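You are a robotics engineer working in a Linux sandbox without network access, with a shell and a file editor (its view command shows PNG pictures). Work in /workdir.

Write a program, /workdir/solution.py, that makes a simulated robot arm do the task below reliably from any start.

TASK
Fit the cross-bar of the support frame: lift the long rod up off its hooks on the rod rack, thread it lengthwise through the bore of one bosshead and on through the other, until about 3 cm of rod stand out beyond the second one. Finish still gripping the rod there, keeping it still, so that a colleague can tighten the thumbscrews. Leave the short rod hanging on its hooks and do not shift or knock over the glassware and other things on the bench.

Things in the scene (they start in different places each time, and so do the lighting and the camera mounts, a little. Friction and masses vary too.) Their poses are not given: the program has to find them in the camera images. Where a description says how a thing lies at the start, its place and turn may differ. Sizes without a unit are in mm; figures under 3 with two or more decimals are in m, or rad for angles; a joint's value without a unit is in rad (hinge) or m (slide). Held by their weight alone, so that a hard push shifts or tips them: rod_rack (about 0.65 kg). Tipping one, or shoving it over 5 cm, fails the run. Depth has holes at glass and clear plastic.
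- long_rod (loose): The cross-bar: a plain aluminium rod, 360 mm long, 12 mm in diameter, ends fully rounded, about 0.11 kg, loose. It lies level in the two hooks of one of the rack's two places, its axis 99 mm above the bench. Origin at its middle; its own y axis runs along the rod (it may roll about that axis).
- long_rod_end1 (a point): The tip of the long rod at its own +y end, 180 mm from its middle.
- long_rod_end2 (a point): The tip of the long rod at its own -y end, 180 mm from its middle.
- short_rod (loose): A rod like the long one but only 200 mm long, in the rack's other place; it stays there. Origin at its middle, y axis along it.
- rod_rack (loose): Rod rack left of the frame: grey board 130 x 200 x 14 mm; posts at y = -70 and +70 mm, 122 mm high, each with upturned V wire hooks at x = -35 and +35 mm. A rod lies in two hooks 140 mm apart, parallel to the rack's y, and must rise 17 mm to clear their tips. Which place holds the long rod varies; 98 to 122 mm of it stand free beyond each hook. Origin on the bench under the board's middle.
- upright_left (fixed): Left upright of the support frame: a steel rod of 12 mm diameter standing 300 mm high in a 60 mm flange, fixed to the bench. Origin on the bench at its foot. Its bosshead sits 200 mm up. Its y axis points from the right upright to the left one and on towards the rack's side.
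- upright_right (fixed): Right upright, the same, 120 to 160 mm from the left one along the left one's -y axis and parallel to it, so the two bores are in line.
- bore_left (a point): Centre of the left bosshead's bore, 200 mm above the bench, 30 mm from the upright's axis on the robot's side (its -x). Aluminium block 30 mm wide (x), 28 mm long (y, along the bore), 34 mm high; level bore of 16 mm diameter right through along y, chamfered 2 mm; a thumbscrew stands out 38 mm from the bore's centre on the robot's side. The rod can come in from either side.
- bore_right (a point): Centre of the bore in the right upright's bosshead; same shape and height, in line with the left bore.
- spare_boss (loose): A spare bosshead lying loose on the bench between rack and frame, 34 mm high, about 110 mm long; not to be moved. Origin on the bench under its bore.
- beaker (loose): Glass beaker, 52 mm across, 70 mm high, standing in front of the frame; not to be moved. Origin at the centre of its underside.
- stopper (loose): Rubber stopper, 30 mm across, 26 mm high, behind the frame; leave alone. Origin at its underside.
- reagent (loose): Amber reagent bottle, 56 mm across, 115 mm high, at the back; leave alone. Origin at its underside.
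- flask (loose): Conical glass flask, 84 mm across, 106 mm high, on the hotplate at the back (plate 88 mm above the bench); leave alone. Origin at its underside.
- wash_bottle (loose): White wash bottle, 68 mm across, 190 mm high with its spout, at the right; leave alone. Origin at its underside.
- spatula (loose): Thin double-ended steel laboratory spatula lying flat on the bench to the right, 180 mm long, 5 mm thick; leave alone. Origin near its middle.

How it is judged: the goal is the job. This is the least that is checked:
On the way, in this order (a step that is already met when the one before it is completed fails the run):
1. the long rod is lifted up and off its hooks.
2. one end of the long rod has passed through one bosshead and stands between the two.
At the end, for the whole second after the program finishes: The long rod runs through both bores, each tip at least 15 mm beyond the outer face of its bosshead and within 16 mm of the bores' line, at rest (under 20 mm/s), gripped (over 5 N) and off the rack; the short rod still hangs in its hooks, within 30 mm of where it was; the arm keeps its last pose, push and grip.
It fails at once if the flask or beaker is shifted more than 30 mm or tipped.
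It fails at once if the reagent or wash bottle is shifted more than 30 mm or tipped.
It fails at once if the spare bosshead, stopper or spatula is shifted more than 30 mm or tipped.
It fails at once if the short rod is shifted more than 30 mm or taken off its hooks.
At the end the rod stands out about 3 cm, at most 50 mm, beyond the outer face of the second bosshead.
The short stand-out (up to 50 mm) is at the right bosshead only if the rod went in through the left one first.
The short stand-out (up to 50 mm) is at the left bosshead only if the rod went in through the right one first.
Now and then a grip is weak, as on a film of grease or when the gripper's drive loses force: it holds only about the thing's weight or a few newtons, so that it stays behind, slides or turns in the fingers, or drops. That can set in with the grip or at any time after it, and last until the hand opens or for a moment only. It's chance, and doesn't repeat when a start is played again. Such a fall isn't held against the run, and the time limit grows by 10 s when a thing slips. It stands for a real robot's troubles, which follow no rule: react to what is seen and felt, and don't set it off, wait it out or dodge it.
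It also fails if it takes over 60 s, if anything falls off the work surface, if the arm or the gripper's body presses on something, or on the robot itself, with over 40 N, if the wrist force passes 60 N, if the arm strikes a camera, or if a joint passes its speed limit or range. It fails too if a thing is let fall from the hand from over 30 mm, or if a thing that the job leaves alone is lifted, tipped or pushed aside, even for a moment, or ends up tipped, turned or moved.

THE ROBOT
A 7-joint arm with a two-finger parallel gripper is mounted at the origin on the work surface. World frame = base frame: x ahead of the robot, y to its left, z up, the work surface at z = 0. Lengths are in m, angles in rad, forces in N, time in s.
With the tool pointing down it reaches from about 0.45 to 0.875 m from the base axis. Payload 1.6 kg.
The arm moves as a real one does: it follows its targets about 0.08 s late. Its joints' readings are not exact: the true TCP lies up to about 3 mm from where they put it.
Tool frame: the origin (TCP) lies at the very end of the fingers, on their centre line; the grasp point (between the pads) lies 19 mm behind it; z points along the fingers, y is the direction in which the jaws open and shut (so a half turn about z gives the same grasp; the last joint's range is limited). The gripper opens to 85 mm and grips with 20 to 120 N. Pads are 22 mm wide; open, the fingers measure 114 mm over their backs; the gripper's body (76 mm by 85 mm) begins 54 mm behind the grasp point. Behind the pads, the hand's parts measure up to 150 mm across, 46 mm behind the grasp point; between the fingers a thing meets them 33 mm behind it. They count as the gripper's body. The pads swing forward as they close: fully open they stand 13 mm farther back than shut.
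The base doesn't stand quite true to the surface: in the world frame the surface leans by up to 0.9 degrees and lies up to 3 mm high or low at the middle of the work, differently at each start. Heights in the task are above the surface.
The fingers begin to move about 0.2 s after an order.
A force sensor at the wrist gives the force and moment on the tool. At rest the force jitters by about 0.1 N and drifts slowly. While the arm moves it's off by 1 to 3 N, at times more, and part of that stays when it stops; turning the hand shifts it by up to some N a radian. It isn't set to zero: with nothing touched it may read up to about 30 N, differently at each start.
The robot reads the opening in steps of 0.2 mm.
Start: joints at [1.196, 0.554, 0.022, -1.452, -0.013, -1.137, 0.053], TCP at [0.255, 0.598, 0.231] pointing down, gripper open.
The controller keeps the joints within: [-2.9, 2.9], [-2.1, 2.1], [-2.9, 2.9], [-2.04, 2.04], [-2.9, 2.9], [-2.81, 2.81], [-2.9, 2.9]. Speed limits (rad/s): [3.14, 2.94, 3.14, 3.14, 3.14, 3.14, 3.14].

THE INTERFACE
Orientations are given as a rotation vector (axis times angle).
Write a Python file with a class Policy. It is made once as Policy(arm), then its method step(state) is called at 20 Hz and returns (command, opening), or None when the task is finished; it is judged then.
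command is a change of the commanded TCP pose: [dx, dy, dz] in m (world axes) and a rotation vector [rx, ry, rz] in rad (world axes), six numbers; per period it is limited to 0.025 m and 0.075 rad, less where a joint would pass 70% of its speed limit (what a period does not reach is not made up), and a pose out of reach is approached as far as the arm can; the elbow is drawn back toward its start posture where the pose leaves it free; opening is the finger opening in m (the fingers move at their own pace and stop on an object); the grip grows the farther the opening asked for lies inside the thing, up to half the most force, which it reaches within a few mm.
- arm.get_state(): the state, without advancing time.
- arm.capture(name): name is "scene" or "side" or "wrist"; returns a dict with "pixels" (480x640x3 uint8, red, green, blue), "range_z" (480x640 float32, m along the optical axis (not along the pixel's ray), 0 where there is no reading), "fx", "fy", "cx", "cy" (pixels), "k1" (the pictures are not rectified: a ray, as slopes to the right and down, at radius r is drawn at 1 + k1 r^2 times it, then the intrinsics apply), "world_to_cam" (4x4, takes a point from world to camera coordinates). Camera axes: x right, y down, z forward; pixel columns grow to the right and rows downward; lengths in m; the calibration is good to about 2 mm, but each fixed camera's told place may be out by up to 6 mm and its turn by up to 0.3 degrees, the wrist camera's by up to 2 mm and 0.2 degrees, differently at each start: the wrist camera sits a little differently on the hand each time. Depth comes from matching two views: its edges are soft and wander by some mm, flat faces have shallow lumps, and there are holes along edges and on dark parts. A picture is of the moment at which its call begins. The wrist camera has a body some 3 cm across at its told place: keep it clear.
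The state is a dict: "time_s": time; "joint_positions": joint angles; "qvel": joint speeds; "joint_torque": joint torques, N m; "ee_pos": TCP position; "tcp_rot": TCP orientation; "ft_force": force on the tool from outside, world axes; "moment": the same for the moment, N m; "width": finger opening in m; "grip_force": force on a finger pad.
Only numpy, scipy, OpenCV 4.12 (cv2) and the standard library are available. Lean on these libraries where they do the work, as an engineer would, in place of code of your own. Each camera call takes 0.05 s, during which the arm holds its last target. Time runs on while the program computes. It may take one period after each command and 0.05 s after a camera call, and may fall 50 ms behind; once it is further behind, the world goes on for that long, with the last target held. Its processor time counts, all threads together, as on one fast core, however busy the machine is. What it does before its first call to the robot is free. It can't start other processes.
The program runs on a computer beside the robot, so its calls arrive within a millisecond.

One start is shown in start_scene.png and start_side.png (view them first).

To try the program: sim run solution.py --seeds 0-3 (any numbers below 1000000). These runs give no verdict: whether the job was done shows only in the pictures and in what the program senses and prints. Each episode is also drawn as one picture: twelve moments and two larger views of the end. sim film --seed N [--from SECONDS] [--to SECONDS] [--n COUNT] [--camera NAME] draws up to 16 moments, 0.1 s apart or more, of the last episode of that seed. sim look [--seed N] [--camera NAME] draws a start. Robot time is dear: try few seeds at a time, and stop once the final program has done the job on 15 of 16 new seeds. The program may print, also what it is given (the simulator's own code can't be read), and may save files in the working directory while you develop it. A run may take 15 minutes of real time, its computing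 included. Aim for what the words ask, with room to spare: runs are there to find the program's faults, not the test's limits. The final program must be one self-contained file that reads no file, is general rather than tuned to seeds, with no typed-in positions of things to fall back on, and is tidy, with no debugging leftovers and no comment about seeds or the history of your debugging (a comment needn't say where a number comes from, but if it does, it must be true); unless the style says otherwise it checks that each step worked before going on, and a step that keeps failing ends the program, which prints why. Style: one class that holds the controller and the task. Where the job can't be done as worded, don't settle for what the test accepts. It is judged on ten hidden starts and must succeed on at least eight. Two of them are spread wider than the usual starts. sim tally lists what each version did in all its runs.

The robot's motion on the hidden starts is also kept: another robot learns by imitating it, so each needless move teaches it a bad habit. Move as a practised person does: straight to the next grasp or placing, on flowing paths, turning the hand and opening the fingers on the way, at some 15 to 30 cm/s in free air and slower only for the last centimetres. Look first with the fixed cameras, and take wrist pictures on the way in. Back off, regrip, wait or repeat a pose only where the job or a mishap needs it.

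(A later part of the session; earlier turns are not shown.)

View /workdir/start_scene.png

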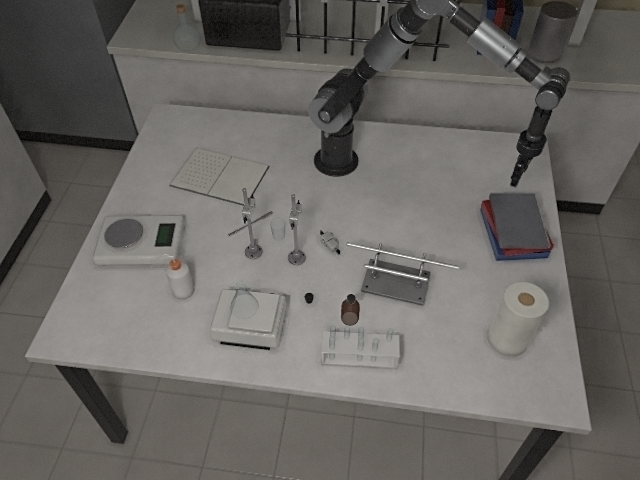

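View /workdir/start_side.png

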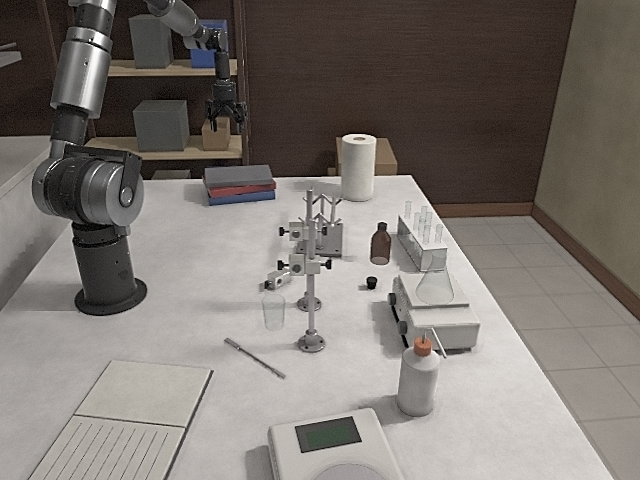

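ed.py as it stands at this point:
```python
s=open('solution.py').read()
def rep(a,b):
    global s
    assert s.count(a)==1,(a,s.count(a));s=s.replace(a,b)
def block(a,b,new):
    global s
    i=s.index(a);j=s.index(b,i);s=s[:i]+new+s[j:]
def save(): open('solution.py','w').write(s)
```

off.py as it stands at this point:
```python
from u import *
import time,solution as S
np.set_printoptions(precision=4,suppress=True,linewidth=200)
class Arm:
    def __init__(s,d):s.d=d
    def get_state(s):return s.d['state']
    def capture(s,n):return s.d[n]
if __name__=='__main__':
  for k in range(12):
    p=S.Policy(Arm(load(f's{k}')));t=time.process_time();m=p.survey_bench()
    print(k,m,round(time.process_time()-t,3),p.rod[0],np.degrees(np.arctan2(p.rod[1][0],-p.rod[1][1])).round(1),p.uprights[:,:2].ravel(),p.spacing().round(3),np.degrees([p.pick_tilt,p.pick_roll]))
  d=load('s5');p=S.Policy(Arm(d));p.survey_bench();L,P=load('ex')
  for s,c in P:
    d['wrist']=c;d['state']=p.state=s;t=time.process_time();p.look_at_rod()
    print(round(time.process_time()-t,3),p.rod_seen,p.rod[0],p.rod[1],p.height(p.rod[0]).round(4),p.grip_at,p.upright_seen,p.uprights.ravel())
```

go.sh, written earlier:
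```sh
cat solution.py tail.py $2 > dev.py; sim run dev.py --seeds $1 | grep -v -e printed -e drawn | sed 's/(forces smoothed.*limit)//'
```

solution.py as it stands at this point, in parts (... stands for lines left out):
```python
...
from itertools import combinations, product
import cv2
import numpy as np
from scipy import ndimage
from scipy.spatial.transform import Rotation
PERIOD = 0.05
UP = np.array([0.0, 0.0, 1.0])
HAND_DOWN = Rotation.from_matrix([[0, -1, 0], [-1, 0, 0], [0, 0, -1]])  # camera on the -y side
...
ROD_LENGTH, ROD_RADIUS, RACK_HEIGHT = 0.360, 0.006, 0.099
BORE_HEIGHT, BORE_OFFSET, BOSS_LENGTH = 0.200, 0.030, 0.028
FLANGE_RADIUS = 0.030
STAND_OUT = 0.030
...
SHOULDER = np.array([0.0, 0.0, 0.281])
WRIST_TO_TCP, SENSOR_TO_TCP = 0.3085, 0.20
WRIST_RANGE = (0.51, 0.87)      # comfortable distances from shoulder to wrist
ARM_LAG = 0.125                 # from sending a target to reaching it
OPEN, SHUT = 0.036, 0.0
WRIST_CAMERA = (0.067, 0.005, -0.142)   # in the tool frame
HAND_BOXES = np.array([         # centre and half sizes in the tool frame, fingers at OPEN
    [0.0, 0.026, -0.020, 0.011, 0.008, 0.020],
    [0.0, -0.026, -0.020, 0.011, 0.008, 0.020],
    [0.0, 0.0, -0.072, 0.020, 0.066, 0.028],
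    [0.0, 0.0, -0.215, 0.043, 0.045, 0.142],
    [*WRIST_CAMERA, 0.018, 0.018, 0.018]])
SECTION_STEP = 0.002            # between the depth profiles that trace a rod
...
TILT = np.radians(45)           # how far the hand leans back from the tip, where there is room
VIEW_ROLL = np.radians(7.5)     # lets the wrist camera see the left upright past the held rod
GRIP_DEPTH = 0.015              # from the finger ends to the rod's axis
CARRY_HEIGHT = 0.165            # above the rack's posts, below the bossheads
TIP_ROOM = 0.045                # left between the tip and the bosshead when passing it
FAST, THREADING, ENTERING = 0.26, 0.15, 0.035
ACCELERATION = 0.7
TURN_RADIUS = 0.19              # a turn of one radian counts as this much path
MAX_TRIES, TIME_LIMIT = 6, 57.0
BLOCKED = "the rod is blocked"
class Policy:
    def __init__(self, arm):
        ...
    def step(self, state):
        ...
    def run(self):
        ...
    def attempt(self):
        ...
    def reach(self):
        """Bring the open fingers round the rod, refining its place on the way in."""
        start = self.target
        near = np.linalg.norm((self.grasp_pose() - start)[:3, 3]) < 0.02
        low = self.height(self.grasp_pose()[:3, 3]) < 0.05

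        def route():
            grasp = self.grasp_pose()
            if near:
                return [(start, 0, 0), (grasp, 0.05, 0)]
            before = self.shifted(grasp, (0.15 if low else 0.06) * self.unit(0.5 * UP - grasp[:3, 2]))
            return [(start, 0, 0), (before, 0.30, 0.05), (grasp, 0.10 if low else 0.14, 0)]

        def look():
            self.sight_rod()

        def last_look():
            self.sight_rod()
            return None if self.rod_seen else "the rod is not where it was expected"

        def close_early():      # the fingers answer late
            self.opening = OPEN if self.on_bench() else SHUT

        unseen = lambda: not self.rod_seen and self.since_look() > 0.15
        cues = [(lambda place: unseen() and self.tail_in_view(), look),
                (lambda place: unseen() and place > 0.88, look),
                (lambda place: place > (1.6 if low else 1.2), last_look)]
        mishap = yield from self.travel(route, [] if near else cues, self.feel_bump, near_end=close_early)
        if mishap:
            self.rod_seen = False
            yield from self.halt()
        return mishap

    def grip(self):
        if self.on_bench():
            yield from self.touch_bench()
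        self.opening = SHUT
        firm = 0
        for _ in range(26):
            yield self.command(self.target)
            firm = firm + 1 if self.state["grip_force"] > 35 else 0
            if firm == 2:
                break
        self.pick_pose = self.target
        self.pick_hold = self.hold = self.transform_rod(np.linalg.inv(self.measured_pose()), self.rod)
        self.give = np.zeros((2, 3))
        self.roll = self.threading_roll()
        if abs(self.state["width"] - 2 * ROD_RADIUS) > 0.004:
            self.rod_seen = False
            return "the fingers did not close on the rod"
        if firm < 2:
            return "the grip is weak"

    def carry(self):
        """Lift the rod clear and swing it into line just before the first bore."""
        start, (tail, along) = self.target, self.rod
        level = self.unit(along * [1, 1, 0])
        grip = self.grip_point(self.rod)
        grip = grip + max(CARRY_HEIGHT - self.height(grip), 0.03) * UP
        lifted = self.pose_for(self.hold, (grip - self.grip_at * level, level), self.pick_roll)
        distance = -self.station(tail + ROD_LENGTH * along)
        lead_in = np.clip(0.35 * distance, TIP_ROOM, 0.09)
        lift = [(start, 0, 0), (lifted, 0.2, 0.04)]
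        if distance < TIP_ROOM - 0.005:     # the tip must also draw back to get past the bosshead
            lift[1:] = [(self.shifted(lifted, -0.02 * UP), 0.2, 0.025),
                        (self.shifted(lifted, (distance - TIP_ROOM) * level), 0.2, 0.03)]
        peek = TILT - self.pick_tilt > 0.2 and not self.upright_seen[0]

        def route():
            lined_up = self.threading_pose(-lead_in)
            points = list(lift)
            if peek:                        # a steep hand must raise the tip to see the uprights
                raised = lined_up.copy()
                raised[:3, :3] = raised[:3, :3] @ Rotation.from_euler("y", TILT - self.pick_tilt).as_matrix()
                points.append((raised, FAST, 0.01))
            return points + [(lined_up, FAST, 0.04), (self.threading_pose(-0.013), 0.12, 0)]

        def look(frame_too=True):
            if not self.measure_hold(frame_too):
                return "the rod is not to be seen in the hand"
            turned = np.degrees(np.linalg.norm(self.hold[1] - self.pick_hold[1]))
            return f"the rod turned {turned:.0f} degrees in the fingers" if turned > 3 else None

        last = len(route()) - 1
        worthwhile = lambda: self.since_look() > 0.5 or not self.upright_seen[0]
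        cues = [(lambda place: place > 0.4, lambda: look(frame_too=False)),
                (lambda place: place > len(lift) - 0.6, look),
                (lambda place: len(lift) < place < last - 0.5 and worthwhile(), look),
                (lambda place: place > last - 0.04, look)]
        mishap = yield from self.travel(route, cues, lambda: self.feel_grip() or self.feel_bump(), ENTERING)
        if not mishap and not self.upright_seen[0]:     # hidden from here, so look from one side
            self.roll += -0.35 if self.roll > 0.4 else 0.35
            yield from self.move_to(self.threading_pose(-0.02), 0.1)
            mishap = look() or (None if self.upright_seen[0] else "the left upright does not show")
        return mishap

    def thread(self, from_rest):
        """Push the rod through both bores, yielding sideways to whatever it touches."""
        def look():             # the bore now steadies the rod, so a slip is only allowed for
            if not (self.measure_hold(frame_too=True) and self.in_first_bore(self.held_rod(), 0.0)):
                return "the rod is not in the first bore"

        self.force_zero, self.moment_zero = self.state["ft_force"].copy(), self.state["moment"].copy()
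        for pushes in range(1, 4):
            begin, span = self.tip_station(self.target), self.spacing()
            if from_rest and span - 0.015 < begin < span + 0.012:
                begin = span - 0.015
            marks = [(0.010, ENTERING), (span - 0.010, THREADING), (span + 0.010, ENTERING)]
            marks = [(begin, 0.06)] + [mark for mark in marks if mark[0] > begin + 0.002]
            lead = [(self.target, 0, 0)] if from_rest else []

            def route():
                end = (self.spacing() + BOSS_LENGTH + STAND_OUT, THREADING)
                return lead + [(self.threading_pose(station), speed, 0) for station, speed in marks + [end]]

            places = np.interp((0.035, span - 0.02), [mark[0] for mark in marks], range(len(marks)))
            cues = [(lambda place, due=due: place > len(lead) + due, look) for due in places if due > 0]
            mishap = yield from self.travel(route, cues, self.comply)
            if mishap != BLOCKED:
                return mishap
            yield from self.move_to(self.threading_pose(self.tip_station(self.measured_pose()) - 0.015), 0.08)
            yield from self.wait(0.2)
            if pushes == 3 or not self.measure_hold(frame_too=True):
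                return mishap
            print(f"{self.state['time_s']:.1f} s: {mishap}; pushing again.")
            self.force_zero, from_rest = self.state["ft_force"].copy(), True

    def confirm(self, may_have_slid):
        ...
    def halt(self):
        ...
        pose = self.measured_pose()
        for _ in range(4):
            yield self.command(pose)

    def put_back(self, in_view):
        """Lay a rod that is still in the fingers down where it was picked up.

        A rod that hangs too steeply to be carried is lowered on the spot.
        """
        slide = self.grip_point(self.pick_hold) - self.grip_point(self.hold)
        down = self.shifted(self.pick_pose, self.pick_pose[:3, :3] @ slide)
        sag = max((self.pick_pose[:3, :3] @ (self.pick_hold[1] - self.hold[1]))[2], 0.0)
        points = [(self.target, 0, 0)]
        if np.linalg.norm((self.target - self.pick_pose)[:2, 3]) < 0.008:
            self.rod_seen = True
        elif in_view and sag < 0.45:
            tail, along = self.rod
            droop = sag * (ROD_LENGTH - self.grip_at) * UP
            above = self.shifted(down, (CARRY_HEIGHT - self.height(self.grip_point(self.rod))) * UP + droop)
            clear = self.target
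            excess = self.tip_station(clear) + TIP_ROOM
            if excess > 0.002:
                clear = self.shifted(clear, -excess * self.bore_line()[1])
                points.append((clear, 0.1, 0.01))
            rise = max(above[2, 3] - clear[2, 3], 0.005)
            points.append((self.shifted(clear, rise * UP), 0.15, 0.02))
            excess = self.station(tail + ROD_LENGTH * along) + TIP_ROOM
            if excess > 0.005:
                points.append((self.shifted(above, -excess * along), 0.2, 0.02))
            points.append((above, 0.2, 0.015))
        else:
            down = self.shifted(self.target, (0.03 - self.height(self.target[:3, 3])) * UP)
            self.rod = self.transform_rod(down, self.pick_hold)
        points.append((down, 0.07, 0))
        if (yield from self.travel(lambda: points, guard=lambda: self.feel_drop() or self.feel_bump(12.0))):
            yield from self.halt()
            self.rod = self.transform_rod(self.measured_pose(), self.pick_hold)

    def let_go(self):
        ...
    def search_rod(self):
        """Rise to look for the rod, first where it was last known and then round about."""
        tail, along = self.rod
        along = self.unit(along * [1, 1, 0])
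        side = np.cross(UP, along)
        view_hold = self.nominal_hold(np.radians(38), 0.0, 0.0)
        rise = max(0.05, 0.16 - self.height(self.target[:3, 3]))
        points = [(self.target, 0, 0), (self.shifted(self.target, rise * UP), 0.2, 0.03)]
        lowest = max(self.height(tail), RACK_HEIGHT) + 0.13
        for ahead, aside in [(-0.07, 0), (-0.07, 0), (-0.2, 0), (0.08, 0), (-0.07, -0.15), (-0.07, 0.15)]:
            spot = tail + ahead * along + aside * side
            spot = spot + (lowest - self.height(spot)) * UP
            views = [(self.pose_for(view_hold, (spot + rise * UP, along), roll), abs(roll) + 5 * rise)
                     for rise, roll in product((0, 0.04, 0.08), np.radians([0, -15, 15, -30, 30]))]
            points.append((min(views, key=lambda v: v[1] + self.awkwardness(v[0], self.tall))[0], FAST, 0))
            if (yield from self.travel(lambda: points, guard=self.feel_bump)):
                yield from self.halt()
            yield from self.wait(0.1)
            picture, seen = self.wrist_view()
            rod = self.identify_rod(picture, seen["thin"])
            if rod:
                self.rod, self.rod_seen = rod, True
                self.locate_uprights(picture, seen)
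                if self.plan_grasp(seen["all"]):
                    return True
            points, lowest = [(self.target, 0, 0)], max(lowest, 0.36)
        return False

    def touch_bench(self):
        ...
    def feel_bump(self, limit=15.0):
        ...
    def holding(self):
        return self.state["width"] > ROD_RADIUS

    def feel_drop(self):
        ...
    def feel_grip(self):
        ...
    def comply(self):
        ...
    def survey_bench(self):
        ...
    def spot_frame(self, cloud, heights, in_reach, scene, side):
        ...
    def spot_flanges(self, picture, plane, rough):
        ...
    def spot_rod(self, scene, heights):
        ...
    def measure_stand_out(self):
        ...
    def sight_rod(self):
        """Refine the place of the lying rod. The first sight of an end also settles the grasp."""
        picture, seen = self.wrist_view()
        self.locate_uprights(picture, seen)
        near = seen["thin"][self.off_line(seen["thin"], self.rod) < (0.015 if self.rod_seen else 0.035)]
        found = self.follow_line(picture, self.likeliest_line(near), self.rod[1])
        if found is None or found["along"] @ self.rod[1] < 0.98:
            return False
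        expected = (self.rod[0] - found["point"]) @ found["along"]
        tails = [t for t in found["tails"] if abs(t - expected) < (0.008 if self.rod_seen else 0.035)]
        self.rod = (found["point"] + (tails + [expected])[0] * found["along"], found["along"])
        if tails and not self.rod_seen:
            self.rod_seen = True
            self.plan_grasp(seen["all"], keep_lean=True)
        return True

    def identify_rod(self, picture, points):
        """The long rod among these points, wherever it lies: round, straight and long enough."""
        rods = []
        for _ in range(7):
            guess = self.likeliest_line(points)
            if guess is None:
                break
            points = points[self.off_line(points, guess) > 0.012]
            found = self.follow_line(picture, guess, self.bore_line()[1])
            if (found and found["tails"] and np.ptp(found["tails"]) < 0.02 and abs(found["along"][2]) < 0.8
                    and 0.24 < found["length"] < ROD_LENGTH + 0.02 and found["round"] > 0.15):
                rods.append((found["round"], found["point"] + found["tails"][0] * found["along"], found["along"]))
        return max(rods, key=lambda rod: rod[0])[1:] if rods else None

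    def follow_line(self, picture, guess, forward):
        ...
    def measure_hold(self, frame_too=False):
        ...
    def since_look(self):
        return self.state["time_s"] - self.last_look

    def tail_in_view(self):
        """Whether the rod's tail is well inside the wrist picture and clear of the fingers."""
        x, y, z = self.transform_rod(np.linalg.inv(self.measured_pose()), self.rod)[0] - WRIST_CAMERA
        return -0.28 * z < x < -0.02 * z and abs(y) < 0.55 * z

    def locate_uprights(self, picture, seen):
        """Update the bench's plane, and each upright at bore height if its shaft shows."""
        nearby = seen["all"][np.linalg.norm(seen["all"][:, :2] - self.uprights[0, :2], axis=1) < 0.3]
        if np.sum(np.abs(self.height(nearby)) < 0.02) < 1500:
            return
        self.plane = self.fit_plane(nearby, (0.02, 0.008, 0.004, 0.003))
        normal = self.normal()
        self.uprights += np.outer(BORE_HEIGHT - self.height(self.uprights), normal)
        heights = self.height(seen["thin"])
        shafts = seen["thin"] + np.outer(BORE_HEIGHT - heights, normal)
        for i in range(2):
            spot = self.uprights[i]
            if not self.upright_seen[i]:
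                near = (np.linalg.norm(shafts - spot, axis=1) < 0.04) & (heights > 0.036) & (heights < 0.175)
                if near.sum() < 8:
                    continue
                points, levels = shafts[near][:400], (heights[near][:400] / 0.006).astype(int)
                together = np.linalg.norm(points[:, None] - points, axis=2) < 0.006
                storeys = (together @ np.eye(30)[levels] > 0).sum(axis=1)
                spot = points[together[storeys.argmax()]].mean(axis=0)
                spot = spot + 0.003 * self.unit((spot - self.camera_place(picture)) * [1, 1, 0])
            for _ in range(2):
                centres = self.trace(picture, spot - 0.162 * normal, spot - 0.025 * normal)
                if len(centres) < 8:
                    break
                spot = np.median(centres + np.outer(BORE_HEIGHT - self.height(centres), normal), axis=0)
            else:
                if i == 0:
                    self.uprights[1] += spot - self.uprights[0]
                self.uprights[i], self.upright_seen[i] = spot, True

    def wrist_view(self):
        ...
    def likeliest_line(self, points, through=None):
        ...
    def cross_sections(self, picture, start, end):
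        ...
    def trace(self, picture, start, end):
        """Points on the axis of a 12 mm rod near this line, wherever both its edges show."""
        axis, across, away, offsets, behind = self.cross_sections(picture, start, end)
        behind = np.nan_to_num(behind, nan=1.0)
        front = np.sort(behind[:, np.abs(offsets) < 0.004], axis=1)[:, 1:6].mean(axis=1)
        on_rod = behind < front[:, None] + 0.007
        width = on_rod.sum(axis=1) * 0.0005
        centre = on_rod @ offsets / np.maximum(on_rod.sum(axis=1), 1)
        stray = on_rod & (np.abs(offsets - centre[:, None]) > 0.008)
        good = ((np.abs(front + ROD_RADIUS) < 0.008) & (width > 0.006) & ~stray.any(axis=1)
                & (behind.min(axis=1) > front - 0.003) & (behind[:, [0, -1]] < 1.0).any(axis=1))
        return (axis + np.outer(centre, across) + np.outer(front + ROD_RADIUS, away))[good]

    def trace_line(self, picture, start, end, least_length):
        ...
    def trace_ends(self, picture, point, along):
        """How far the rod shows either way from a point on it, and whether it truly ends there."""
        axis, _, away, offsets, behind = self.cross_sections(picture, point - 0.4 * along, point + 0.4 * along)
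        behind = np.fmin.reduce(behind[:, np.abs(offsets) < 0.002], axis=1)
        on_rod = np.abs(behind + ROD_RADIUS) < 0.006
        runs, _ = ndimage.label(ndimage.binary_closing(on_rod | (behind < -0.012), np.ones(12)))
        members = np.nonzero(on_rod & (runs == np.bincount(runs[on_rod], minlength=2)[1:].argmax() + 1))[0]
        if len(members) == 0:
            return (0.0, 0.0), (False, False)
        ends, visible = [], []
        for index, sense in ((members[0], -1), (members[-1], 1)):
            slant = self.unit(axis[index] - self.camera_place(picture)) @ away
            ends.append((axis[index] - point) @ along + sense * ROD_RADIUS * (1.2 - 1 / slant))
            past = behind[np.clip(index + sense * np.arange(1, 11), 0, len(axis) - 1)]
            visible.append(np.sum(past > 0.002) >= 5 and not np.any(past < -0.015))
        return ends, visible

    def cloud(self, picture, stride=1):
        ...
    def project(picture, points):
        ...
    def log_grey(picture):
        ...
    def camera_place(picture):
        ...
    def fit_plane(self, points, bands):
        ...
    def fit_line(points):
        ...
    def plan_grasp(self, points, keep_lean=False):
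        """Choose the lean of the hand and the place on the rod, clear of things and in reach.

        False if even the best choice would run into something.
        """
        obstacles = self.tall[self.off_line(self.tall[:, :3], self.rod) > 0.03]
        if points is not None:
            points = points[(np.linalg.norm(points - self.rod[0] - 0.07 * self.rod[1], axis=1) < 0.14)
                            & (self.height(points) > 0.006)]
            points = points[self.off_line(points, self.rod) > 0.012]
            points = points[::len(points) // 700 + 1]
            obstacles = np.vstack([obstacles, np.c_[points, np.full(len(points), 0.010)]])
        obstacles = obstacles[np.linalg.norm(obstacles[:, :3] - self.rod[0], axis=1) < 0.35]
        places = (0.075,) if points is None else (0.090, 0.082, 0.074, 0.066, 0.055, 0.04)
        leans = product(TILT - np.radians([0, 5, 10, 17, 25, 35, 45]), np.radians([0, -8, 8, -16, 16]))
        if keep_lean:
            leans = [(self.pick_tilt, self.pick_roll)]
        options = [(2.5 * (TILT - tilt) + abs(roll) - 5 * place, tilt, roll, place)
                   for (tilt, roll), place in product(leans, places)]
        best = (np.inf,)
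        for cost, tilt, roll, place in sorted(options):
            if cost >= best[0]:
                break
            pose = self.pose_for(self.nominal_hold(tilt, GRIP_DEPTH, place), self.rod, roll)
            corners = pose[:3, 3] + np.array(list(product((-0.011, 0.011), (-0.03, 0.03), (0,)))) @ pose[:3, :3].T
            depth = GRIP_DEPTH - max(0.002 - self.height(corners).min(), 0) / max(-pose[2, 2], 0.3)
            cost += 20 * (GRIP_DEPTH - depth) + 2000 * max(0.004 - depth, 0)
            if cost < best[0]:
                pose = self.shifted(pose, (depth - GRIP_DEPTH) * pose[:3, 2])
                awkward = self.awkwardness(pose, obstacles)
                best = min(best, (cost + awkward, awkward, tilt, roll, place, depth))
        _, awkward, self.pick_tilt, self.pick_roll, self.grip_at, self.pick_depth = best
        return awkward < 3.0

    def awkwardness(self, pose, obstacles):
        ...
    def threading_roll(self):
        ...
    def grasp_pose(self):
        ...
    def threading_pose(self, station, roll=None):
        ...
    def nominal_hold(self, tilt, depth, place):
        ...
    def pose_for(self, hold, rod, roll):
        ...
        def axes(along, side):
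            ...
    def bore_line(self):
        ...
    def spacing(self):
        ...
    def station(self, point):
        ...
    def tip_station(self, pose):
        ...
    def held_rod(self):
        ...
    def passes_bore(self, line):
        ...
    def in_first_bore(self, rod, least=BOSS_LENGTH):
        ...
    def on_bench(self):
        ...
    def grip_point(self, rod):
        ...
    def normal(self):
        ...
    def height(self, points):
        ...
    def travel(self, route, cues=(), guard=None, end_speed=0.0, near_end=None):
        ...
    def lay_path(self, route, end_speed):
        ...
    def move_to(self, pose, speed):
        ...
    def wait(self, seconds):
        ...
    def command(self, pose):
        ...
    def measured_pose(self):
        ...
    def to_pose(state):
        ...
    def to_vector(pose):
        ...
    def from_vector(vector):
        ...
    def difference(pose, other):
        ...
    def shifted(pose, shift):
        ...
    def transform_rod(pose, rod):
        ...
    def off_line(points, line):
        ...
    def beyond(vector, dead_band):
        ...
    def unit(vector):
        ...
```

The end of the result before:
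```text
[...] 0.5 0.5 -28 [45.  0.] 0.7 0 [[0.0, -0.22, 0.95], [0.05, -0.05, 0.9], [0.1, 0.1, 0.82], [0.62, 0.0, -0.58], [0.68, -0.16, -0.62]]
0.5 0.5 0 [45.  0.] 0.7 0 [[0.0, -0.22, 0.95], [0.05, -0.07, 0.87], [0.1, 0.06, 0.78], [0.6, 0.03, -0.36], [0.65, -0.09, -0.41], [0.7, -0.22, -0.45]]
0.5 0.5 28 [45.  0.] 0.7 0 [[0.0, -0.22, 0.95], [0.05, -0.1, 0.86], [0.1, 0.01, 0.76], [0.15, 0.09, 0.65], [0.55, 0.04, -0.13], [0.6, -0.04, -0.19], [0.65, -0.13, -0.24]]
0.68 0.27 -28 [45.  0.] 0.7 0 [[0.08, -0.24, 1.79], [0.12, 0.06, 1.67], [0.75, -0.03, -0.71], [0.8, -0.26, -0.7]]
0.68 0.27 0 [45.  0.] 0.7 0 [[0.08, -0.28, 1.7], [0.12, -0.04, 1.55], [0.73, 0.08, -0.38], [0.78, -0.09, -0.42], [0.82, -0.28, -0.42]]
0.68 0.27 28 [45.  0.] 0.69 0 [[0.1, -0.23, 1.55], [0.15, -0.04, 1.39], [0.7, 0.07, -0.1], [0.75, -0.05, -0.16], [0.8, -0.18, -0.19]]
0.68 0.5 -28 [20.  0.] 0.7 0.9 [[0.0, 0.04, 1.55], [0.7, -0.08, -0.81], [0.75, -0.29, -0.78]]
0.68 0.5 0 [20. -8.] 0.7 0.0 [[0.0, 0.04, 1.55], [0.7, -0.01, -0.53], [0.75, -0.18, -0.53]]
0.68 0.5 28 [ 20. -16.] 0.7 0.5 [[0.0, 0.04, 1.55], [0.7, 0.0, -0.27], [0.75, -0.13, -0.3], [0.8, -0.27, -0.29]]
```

```bash
cd /workdir; python3 - <<'E'
from ed import *
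block('''        """Whether the rod's tail is well''',"    def locate_uprights",'''        """Whether the rod, from its tail to past the near hook, shows clear of the fingers."""
        tail, along = self.transform_rod(np.linalg.inv(self.measured_pose()), self.rod)
        x, y, z = (np.array([tail, tail + 0.15 * along]) - WRIST_CAMERA).T
        return np.all((-0.3 * z < x) & (x < 0.22 * z) & (np.abs(y) < 0.78 * z))

''')
block("        def look():\n            self.sight_rod()","        def close_early",'''        def look():
            self.sight_rod()

        def last_look():
            if not self.sight_rod() and not self.rod_seen:
                return "the rod is not where it was expected"
            self.rod_seen = True

''')
rep("unseen() and self.tail_in_view()","unseen() and place > 0.5 and self.tail_in_view()")
rep("unseen() and place > 0.88","unseen() and place > 0.8")
rep('''        if tails and not self.rod_seen:
            self.rod_seen = True
            self.plan''','''        if not self.rod_seen:
            self.rod_seen = bool(tails)
            self.plan''')
rep('"""Refine the place of the lying rod. The first sight of an end also settles the grasp."""','"""Refine the place of the lying rod, and until an end of it has shown, the grasp too."""')
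rep("np.arange(1, 11), 0,","np.arange(1, 8), 0,")
rep("np.sum(past > 0.002) >= 5","np.sum(past > 0.002) >= 3")
block("        slide = self.grip_point(self.pick_hold)","        points = [(self.target, 0, 0)]\n        if np.linalg",'''        down = self.pose_for(self.hold, self.rod, self.pick_roll)
        turned = np.linalg.norm(self.hold[1] - self.pick_hold[1])
        if turned > 0.2 or self.awkwardness(down, self.tall) > self.awkwardness(self.pick_pose, self.tall) + 1:
            down = self.shifted(self.pick_pose, self.pick_pose[:3, :3] @ (
                self.grip_point(self.pick_hold) - self.grip_point(self.hold)))
        sag = max((self.rod[1] - down[:3, :3] @ self.hold[1])[2], 0.0)
''')
rep("""            rise = max(above[2, 3] - clear[2, 3], 0.005)
            points.append((self.shifted(clear, rise * UP), 0.15, 0.02))
""","""            raised = self.shifted(clear, max(above[2, 3] - clear[2, 3], 0.005) * UP)
            raised[:3, :3] = raised[:3, :3] @ Rotation.from_euler("y", max(turned - sag, 0.0)).as_matrix()
            points.append((raised, 0.15, 0.02))
""")
rep("        A rod that hangs too steeply to be carried is lowered on the spot.","        The hand leans further back to level a rod that has sagged, if there is room. A rod\n        that hangs too steeply to be carried is lowered on the spot.")
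save()
E
grep -n "0.22 \* z" solution.py
cat > drop_tail.py <<'E'
class Policy(Policy):
    def inject(s,st,r):
        if not hasattr(s,'td'): s.td=None;s.dl=[.7,1.0,1.3,1.7][int(abs(s.uprights[0,0])*1e4)%4]
        if s.td is None and s.phase in('carry','thread'): s.td=st['time_s']+s.dl;print('  drop at',s.td,s.dl)
        if s.td and s.td<st['time_s']<s.td+.3: return r[0],.03
        return r
E
sh go.sh 20,24 ; sh go.sh 26-29 drop_tail.py
```

```text
607:        return np.all((-0.3 * z < x) & (x < 0.22 * z) & (np.abs(y) < 0.78 * z))
seed 20: ran (10.14 s, 0.14 s of it while the program computed)
  peaks : {'wrist_N': 2.66, 'joint_speed': 0.36}
    Done: the rod is held through both bossheads.
    r377871 reach@0.0 grip@3.5 carry@3.6 thread@5.5 confirm@8.4 tilt/roll/at/roll [45.  0.  7.] 0.066
      maxF 3.1 maxM 0.12 give [0. 0. 0. 0. 0. 0.] standout 0.027
seed 24: ran (11.46 s, 0.06 s of it while the program computed)
  peaks : {'wrist_N': 9.94, 'joint_speed': 0.35}
      put_back in_view True turn 47.6 grip [ -0.6936  -2.8537 -13.8661] force 60.4 width 0.010122
    4.4 s: the grip lost its force; gripping afresh.
    Done: the rod is held through both bossheads.
    r378642 reach@0.0 grip@3.5 carry@3.6 let_go@4.4 reach@4.8 grip@5.1 carry@5.3 thread@7.0 confirm@9.8 tilt/roll/at/roll [45.  0.  7.] 0.074
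      maxF 3.2 maxM 0.09 give [0. 0. 0. 0. 0. 0.] standout 0.032
2 run
seed 26: ran (18.01 s, 0.16 s of it while the program computed)
  peaks : {'wrist_N': 3.1, 'joint_speed': 0.36}
      drop at 4.2417 0.7
      put_back in_view True turn 76.1 grip [-21.0302  15.8845  -6.8852] force 0.0 width 0.029884
    5.1 s: the grip lost its force; gripping afresh.
      search q3813438 (array([0.498, 0.076, 0.015]), array([ 0.49, -0.87, -0.05]))
    Done: the rod is held through both bossheads.
    r383507 reach@0.0 grip@3.4 carry@3.5 let_go@5.1 search_rod@5.6 reach@7.2 grip@10.6 carry@10.8 thread@13.5 confirm@16.3 tilt/roll/at/roll [10.  0.  7.] 0.09
      maxF 2.9 maxM 0.13 give [0. 0. 0. 0. 0. 0.] standout 0.026000000000000002
seed 27: ran (16.36 s, 0.16 s of it while the program computed)
  peaks : {'wrist_N': 3.59, 'joint_speed': 0.37}
      drop at 4.4583 0.7
      put_back in_view False turn 45.3 grip [ -0.1545   0.2006 -14.347 ] force 0.0 width 0.0241
    5.4 s: the grip lost its force; gripping afresh.
      search q3809809 None
      search q3811416 None
      search q3814224 None
      search q3816468 None
      search q3818449 None
      search q3821253 None
    Stopped: the long rod was not found where the hand can get at it.
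    r382298 reach@0.0 grip@3.6 carry@3.8 let_go@5.4 search_rod@5.8 tilt/roll/at/roll [45.  0.  7.] 0.066
seed 28: ran (19.2 s, 0.05 s of it while the program computed)
  peaks : {'wrist_N': 11.49, 'joint_speed': 0.75}
      drop at 4.6 1.3
      put_back in_view False turn 45.6 grip [ -0.1022  -2.024  -15.3626] force 0.0 width 0.029884
    5.5 s: the grip lost its force; gripping afresh.
      search q3811591 None
      search q3813518 (array([0.671, 0.367, 0.01 ]), array([-0.31, -0.95, -0.  ]))
    Done: the rod is held through both bossheads.
    r383122 reach@0.0 grip@3.2 carry@3.3 let_go@5.5 search_rod@6.0 reach@8.4 grip@11.7 carry@12.6 thread@14.6 confirm@17.5 tilt/roll/at/roll [0. 0. 7.] 0.09
      maxF 3.0 maxM 0.34 give [0. 0. 0. 0. 0. 0.] standout 0.032
seed 29: ran (16.02 s, 0.12 s of it while the program computed)
  peaks : {'wrist_N': 3.22, 'joint_speed': 0.38}
      drop at 4.075 1.0
      put_back in_view False turn 45.3 grip [ -0.1368  -0.8443 -14.6089] force 0.0 width 0.029884
    5.0 s: the grip lost its force; gripping afresh.
      search q3816819 None
      search q3818949 None
      search q3822519 None
      search q3825530 None
      search q3828271 None
      search q3830718 None
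    Stopped: the long rod was not found where the hand can get at it.
    r383214 reach@0.0 grip@2.9 carry@3.1 let_go@5.0 search_rod@5.4 tilt/roll/at/roll [45.  0.  7.] 0.082
4 run
```

```bash
cd /workdir; cat > t6.py <<'E'
from off import *
import glob,sys
np.set_printoptions(precision=3)
ims=[]
for f in sys.argv[1:]:
    pic,st,sn,fx=load(f);d={'scene':fx[0][2],'side':fx[1][2],'state':st,'wrist':pic};p=S.Policy(Arm(d));p.survey_bench();p.__dict__.update(sn)
    fl=p.follow_line;o=[];im=pic['pixels'][...,::-1].copy()
    def g(*a):
        r=fl(*a)
        if r:o.append((round(float(r['length']),3),round(float(r['round']),3),np.array(r['tails'])))
        q=proj(pic,[a[1][0]-.05*a[1][1],a[1][0]+.05*a[1][1]]).astype(int);cv2.line(im,tuple(q[0]),tuple(q[1]),(0,255,0) if r else (0,0,255))
        return r
    p.follow_line=g;pic,seen=p.wrist_view()
    q=proj(pic,seen['thin']).round().astype(int).clip(0,[639,479]);im2=hcol(cloud(pic),-.02,.1);im2[q[:,1],q[:,0]]=255
    t=time.process_time();r=p.identify_rod(pic,seen['thin']);print(f,r,round(time.process_time()-t,2),o)
    if r: p.rod=r;t=time.process_time();print('   plan',p.plan_grasp(seen['all']),np.degrees([p.pick_tilt,p.pick_roll]),p.grip_at,p.pick_depth,round(time.process_time()-t,2))
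    ims.append(np.hstack([im,im2])[:400])
ims+=[ims[0]*0]*(len(ims)%2)
cv2.imwrite('a.png',cv2.resize(np.vstack([np.hstack(ims[i:i+2]) for i in range(0,len(ims),2)]),None,fx=.78,fy=.78,interpolation=cv2.INTER_AREA))
E
python3 t6.py q3809809 q3811416 q3816468 q3818449 q3816819 q3818949 q3825530 q3811591
```

View /workdir/a.png

```text
q3809809 None 0.12 [(0.197, 0.102, array([-0.121, -0.284])), (0.415, 0.224, array([-0.164])), (0.219, 0.064, array([-0.137, -0.278]))]
q3811416 None 0.11 [(0.421, 0.276, array([-0.171])), (0.195, 0.104, array([-0.113, -0.278])), (0.223, 0.04, array([-0.139, -0.276]))]
q3816468 None 0.11 [(0.42, 0.256, array([-0.157])), (0.194, 0.086, array([], dtype=float64))]
q3818449 None 0.11 [(0.167, 0.046, array([-0.308])), (0.158, 0.1, array([-0.286])), (0.417, 0.194, array([-0.177]))]
q3816819 None 0.1 [(0.41, 0.268, array([-0.177])), (0.222, 0.06, array([-0.109, -0.247])), (0.137, 0.104, array([-0.294]))]
q3818949 None 0.08 [(0.412, 0.24, array([-0.171]))]
q3825530 None 0.09 [(0.407, 0.26, array([-0.159]))]
q3811591 None 0.11 [(0.776, 0.082, array([], dtype=float64)), (0.357, 0.11, array([-0.129, -0.132]))]
```

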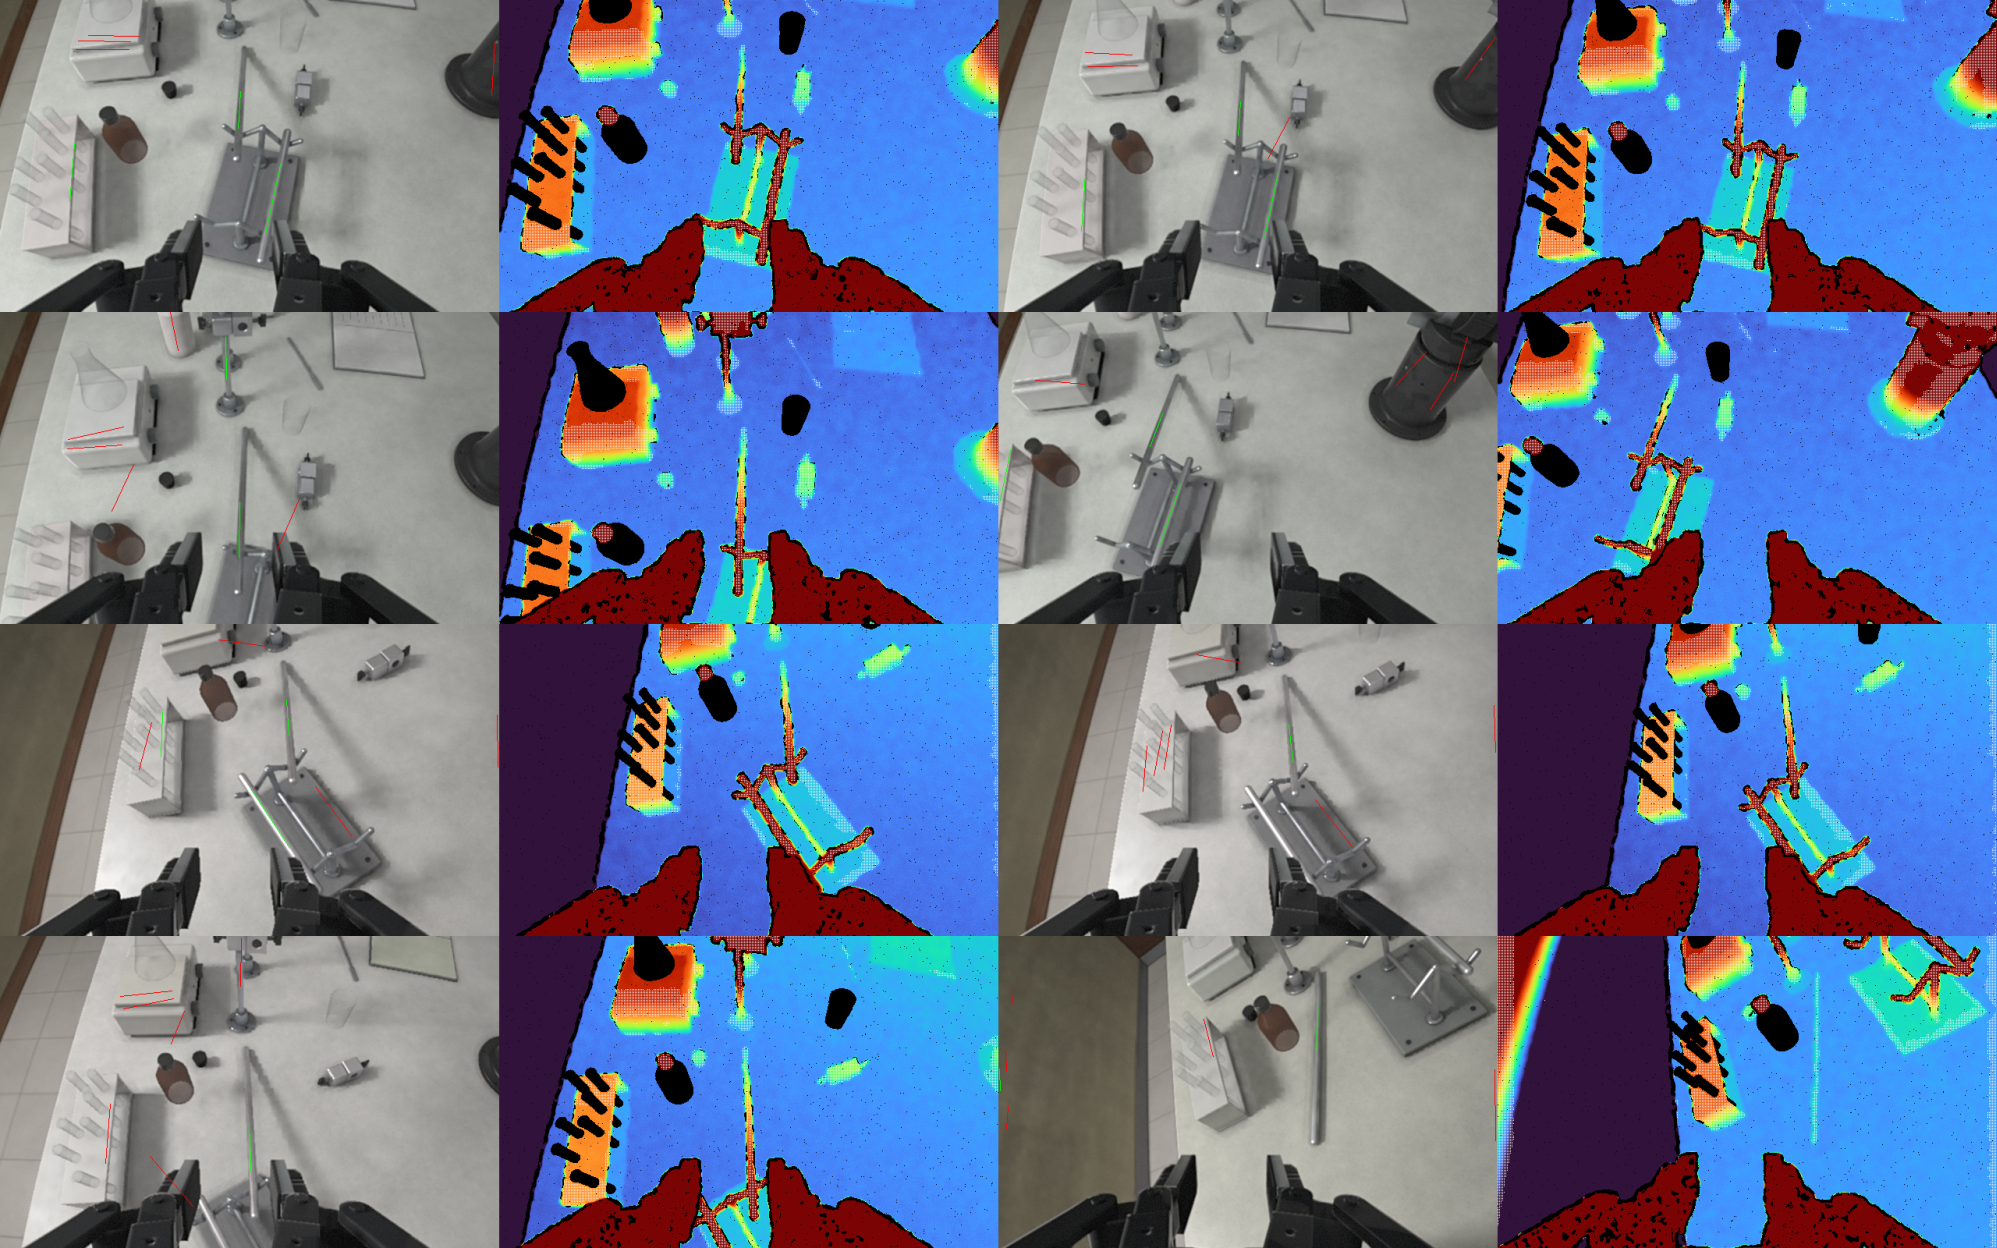

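```bash
cd /workdir; python3 - <<'E'
from ed import *
rep("on_rod = np.abs(behind + ROD_RADIUS) < 0.006","on_rod = (np.abs(behind + ROD_RADIUS) < 0.006) & (self.height(axis) > 0.002)")
rep("        on_rod = behind < front[:, None] + 0.007\n","""        relief = behind[:, [0, -1]].min(axis=1) - front
        on_rod = behind < (front + np.clip(0.55 * relief, 0.004, 0.007))[:, None]
""")
rep('found["round"] > 0.15):','found["round"] > 0.12):')
rep('''            rod = self.identify_rod(picture, seen["thin"])''','''            about = np.linalg.norm(seen["thin"] - tail - 0.5 * ROD_LENGTH * along, axis=1) < 0.45
            rod = self.identify_rod(picture, seen["thin"][about])''')
rep("places = (0.075,) if points is None else (0.090, 0.082, 0.074, 0.066, 0.055, 0.04)",
"""farthest = ROD_LENGTH - self.spacing() - BOSS_LENGTH - STAND_OUT - 0.045
        places = [0.075] if points is None else np.arange(0.042, min(farthest, 0.115), 0.008)""")
rep("lift = [(start, 0, 0), (lifted, 0.2, 0.04)]","lift = [(start, 0, 0), (lifted, 0.2, 0.04 if abs(along[2]) < 0.05 else 0.015)]")
rep('''return self.state["width"] > ROD_RADIUS''','''return abs(self.state["width"] - 2 * ROD_RADIUS) < 0.005''')
rep('''        if abs(self.state["width"] - 2 * ROD_RADIUS) > 0.004:''','''        if not self.holding():''')
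save()
E
python3 t6.py q3809809 q3811416 q3816468 q3818449 q3816819 q3818949 q3825530 q3811591 q3813438 q3813518; sed -i 's/return r\[0\],.03/return r[0],.016/' drop_tail.py;  sh go.sh 26-33 drop_tail.py
```

```text
q3809809 (array([0.533, 0.191, 0.119]), array([-0.112, -0.934, -0.338])) 0.12 [(0.197, 0.104, array([-0.121, -0.284])), (0.346, 0.234, array([-0.162])), (0.219, 0.164, array([-0.105, -0.246]))]
   plan True [35.  8.] 0.10600000000000001 0.015 0.07
q3811416 (array([0.533, 0.195, 0.119]), array([-0.116, -0.936, -0.332])) 0.1 [(0.354, 0.296, array([-0.169])), (0.195, 0.108, array([-0.115, -0.28 ])), (0.223, 0.114, array([-0.111, -0.248]))]
   plan True [35. 16.] 0.11400000000000002 0.015 0.08
q3816468 (array([0.531, 0.195, 0.119]), array([-0.101, -0.938, -0.331])) 0.1 [(0.357, 0.27, array([-0.155])), (0.194, 0.092, array([], dtype=float64))]
   plan True [35. 16.] 0.11400000000000002 0.015 0.09
q3818449 (array([0.532, 0.195, 0.119]), array([-0.108, -0.936, -0.334])) 0.11 [(0.167, 0.046, array([-0.308])), (0.16, 0.102, array([-0.286])), (0.352, 0.202, array([-0.177]))]
   plan True [35.  0.] 0.10600000000000001 0.015 0.06
q3816819 (array([0.556, 0.296, 0.108]), array([ 0.046, -0.956, -0.289])) 0.1 [(0.355, 0.292, array([-0.171])), (0.222, 0.108, array([-0.105, -0.243])), (0.137, 0.106, array([-0.294]))]
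   plan True [35.  0.] 0.09 0.015 0.04
q3818949 (array([0.555, 0.299, 0.109]), array([ 0.052, -0.957, -0.287])) 0.08 [(0.361, 0.242, array([-0.171]))]
   plan True [35.  0.] 0.09 0.015 0.07
q3825530 (array([0.554, 0.303, 0.11 ]), array([ 0.047, -0.955, -0.292])) 0.11 [(0.362, 0.276, array([-0.159])), (0.211, 0.134, array([-0.25])), (0.156, 0.092, array([], dtype=float64))]
   plan True [28.  0.] 0.09 0.015 0.09
q3811591 (array([0.671, 0.366, 0.01 ]), array([-0.311, -0.951, -0.003])) 0.11 [(0.218, 0.072, array([-0.11 , -0.252])), (0.702, 0.12, array([], dtype=float64)), (0.357, 0.322, array([-0.193, -0.196]))]
   plan True [10.  0.] 0.082 0.004016051503653183 0.07
q3813438 (array([0.497, 0.077, 0.015]), array([ 0.492, -0.87 , -0.047])) 0.12 [(0.219, 0.136, array([-0.117, -0.258])), (0.367, 0.214, array([-0.212])), (0.197, 0.156, array([-0.101, -0.264]))]
   plan True [20.  0.] 0.11400000000000002 0.010250730345185918 0.12
q3813518 None 0.07 []
seed 26: ran (17.75 s, 0.15 s of it while the program computed)
  peaks : {'wrist_N': 2.19, 'joint_speed': 0.34}
      drop at 4.2417 0.7
      put_back in_view False turn 45.3 grip [  0.437   -1.4037 -15.2873] force 0.0 width 0.015906
    5.0 s: the grip lost its force; gripping afresh.
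      search q3898247 (array([0.503, 0.069, 0.015]), array([-0.03, -1.  , -0.04]))
    Done: the rod is held through both bossheads.
    r392202 reach@0.0 grip@3.4 carry@3.5 let_go@5.0 search_rod@5.5 reach@7.1 grip@10.5 carry@10.6 thread@13.2 confirm@16.1 tilt/roll/at/roll [35.  0.  7.] 0.11400000000000002
      maxF 3.6 maxM 0.12 give [0. 0. 0. 0. 0. 0.] standout 0.028
seed 27: ran (15.36 s, 0.11 s of it while the program computed)
  peaks : {'wrist_N': 3.58, 'joint_speed': 0.37}
      drop at 4.4083 0.7
      put_back in_view False turn 45.3 grip [ -0.0515  -0.0235 -14.4386] force 0.0 width 0.010122
    5.3 s: the grip lost its force; gripping afresh.
      search q3894031 (array([0.533, 0.192, 0.12 ]), array([-0.11, -0.94, -0.34]))
    Done: the rod is held through both bossheads.
    r390871 reach@0.0 grip@3.6 carry@3.7 let_go@5.3 search_rod@5.7 reach@7.3 grip@9.4 carry@9.5 thread@10.9 confirm@13.7 tilt/roll/at/roll [35.  8.  7.] 0.10600000000000001
      maxF 3.7 maxM 0.11 give [0. 0. 0. 0. 0. 0.] standout 0.024
seed 28: ran (18.52 s, 0.22 s of it while the program computed)
  peaks : {'wrist_N': 11.89, 'joint_speed': 0.75}
      drop at 4.675 1.3
      put_back in_view False turn 45.4 grip [ -0.1343  -2.1528 -15.1868] force 0.0 width 0.015906
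    5.5 s: the grip lost its force; gripping afresh.
      search q3897968 (array([0.662, 0.369, 0.009]), array([-0.3 , -0.95, -0.  ]))
    Done: the rod is held through both bossheads.
    r391559 reach@0.0 grip@3.2 carry@3.4 let_go@5.5 search_rod@5.9 reach@7.7 grip@10.9 carry@11.8 thread@13.8 confirm@16.7 tilt/roll/at/roll [0. 0. 7.] 0.10600000000000001
      maxF 3.3 maxM 0.39 give [-0.  0. -0. -0.  0. -0.] standout 0.028
seed 29: ran (15.35 s, 0.15 s of it while the program computed)
  peaks : {'wrist_N': 3.83, 'joint_speed': 0.39}
      drop at 4.0832999999999995 1.0
      put_back in_view False turn 45.3 grip [ -0.2782  -1.0029 -14.4733] force 0.0 width 0.015906
    4.9 s: the grip lost its force; gripping afresh.
      search q3898112 (array([0.554, 0.304, 0.111]), array([ 0.08, -0.95, -0.3 ]))
    Done: the rod is held through both bossheads.
    r391917 reach@0.0 grip@2.9 carry@3.1 let_go@4.9 search_rod@5.3 reach@7.0 grip@9.2 carry@9.2 thread@10.7 confirm@13.7 tilt/roll/at/roll [35.  0.  7.] 0.09
      maxF 2.5 maxM 0.16 give [0. 0. 0. 0. 0. 0.] standout 0.028
seed 30: ran (15.9 s, 0.15 s of it while the program computed)
  peaks : {'wrist_N': 2.73, 'joint_speed': 0.35}
      drop at 4.2417 0.7
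      put_back in_view False turn 45.5 grip [  0.33    -1.1803 -15.2624] force 0.0 width 0.015906
    5.1 s: the grip lost its force; gripping afresh.
      search q3933640 None
      search q3935564 None
      search q3938718 None
      search q3941122 None
      search q3943185 None
      search q3945357 None
    Stopped: the long rod was not found where the hand can get at it.
    r394707 reach@0.0 grip@3.4 carry@3.5 let_go@5.1 search_rod@5.5 tilt/roll/at/roll [45.  0.  7.] 0.07400000000000001
seed 31: ran (15.77 s, 0.27 s of it while the program computed)
  peaks : {'wrist_N': 2.34, 'joint_speed': 0.35}
      drop at 4.0 0.7
      put_back in_view False turn 45.4 grip [  0.0549   0.1486 -14.8914] force 0.0 width 0.015906
    4.8 s: the grip lost its force; gripping afresh.
      search q3935697 (array([0.388, 0.248, 0.005]), array([ 0.26, -0.97, -0.  ]))
      search q3937085 (array([0.389, 0.248, 0.005]), array([ 0.25, -0.97, -0.  ]))
      search q3939239 (array([0.388, 0.244, 0.005]), array([ 0.26, -0.96, -0.  ]))
      search q3941615 None
      search q3943660 (array([0.388, 0.246, 0.005]), array([ 0.26, -0.97, -0.01]))
      search q3946124 None
    Stopped: the long rod was not found where the hand can get at it.
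    r394794 reach@0.0 grip@3.2 carry@3.3 let_go@4.8 search_rod@5.2 tilt/roll/at/roll [ 0.  0. 20.] 0.082
seed 32: ran (15.92 s, 0.07 s of it while the program computed)
  peaks : {'wrist_N': 2.95, 'joint_speed': 0.34}
      drop at 5.1167 1.7
      put_back in_view True turn 44.9 grip [-6.1329 -1.4114 -8.9356] force 2.2 width 0.011809
    4.0 s: the grip lost its force; gripping afresh.
      put_back in_view False turn 45.3 grip [  0.0571  -1.3727 -15.8179] force 0.0 width 0.010122
    6.0 s: the grip lost its force; gripping afresh.
      search q3953396 (array([0.529, 0.394, 0.1  ]), array([ 0.28, -0.96, -0.  ]))
    Done: the rod is held through both bossheads.
    r397249 reach@0.0 grip@3.3 carry@3.4 let_go@4.0 reach@4.4 grip@4.7 carry@4.9 let_go@6.0 search_rod@6.4 reach@8.1 grip@9.8 carry@9.9 thread@11.5 confirm@14.2 tilt/roll/at/roll [45.  0.  7.] 0.10600000000000001
      maxF 3.4 maxM 0.13 give [0. 0. 0. 0. 0. 0.] standout 0.034999999999999996
seed 33: ran (16.6 s, 0.15 s of it while the program computed)
  peaks : {'wrist_N': 3.19, 'joint_speed': 0.38}
      drop at 5.45 1.7
      put_back in_view False turn 45.3 grip [  0.5332  -1.2028 -13.9859] force 0.0 width 0.015906
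    6.2 s: the grip lost its force; gripping afresh.
      search q3948827 (array([0.53 , 0.182, 0.115]), array([-0.17, -0.93, -0.32]))
    Done: the rod is held through both bossheads.
    r396778 reach@0.0 grip@3.6 carry@3.8 thread@5.7 let_go@6.2 search_rod@6.7 reach@8.2 grip@10.2 carry@10.3 thread@12.1 confirm@14.9 tilt/roll/at/roll [45.  0.  7.] 0.10600000000000001
      maxF 2.3 maxM 0.30 give [0. 0. 0. 0. 0. 0.] standout 0.026000000000000002
8 run
```

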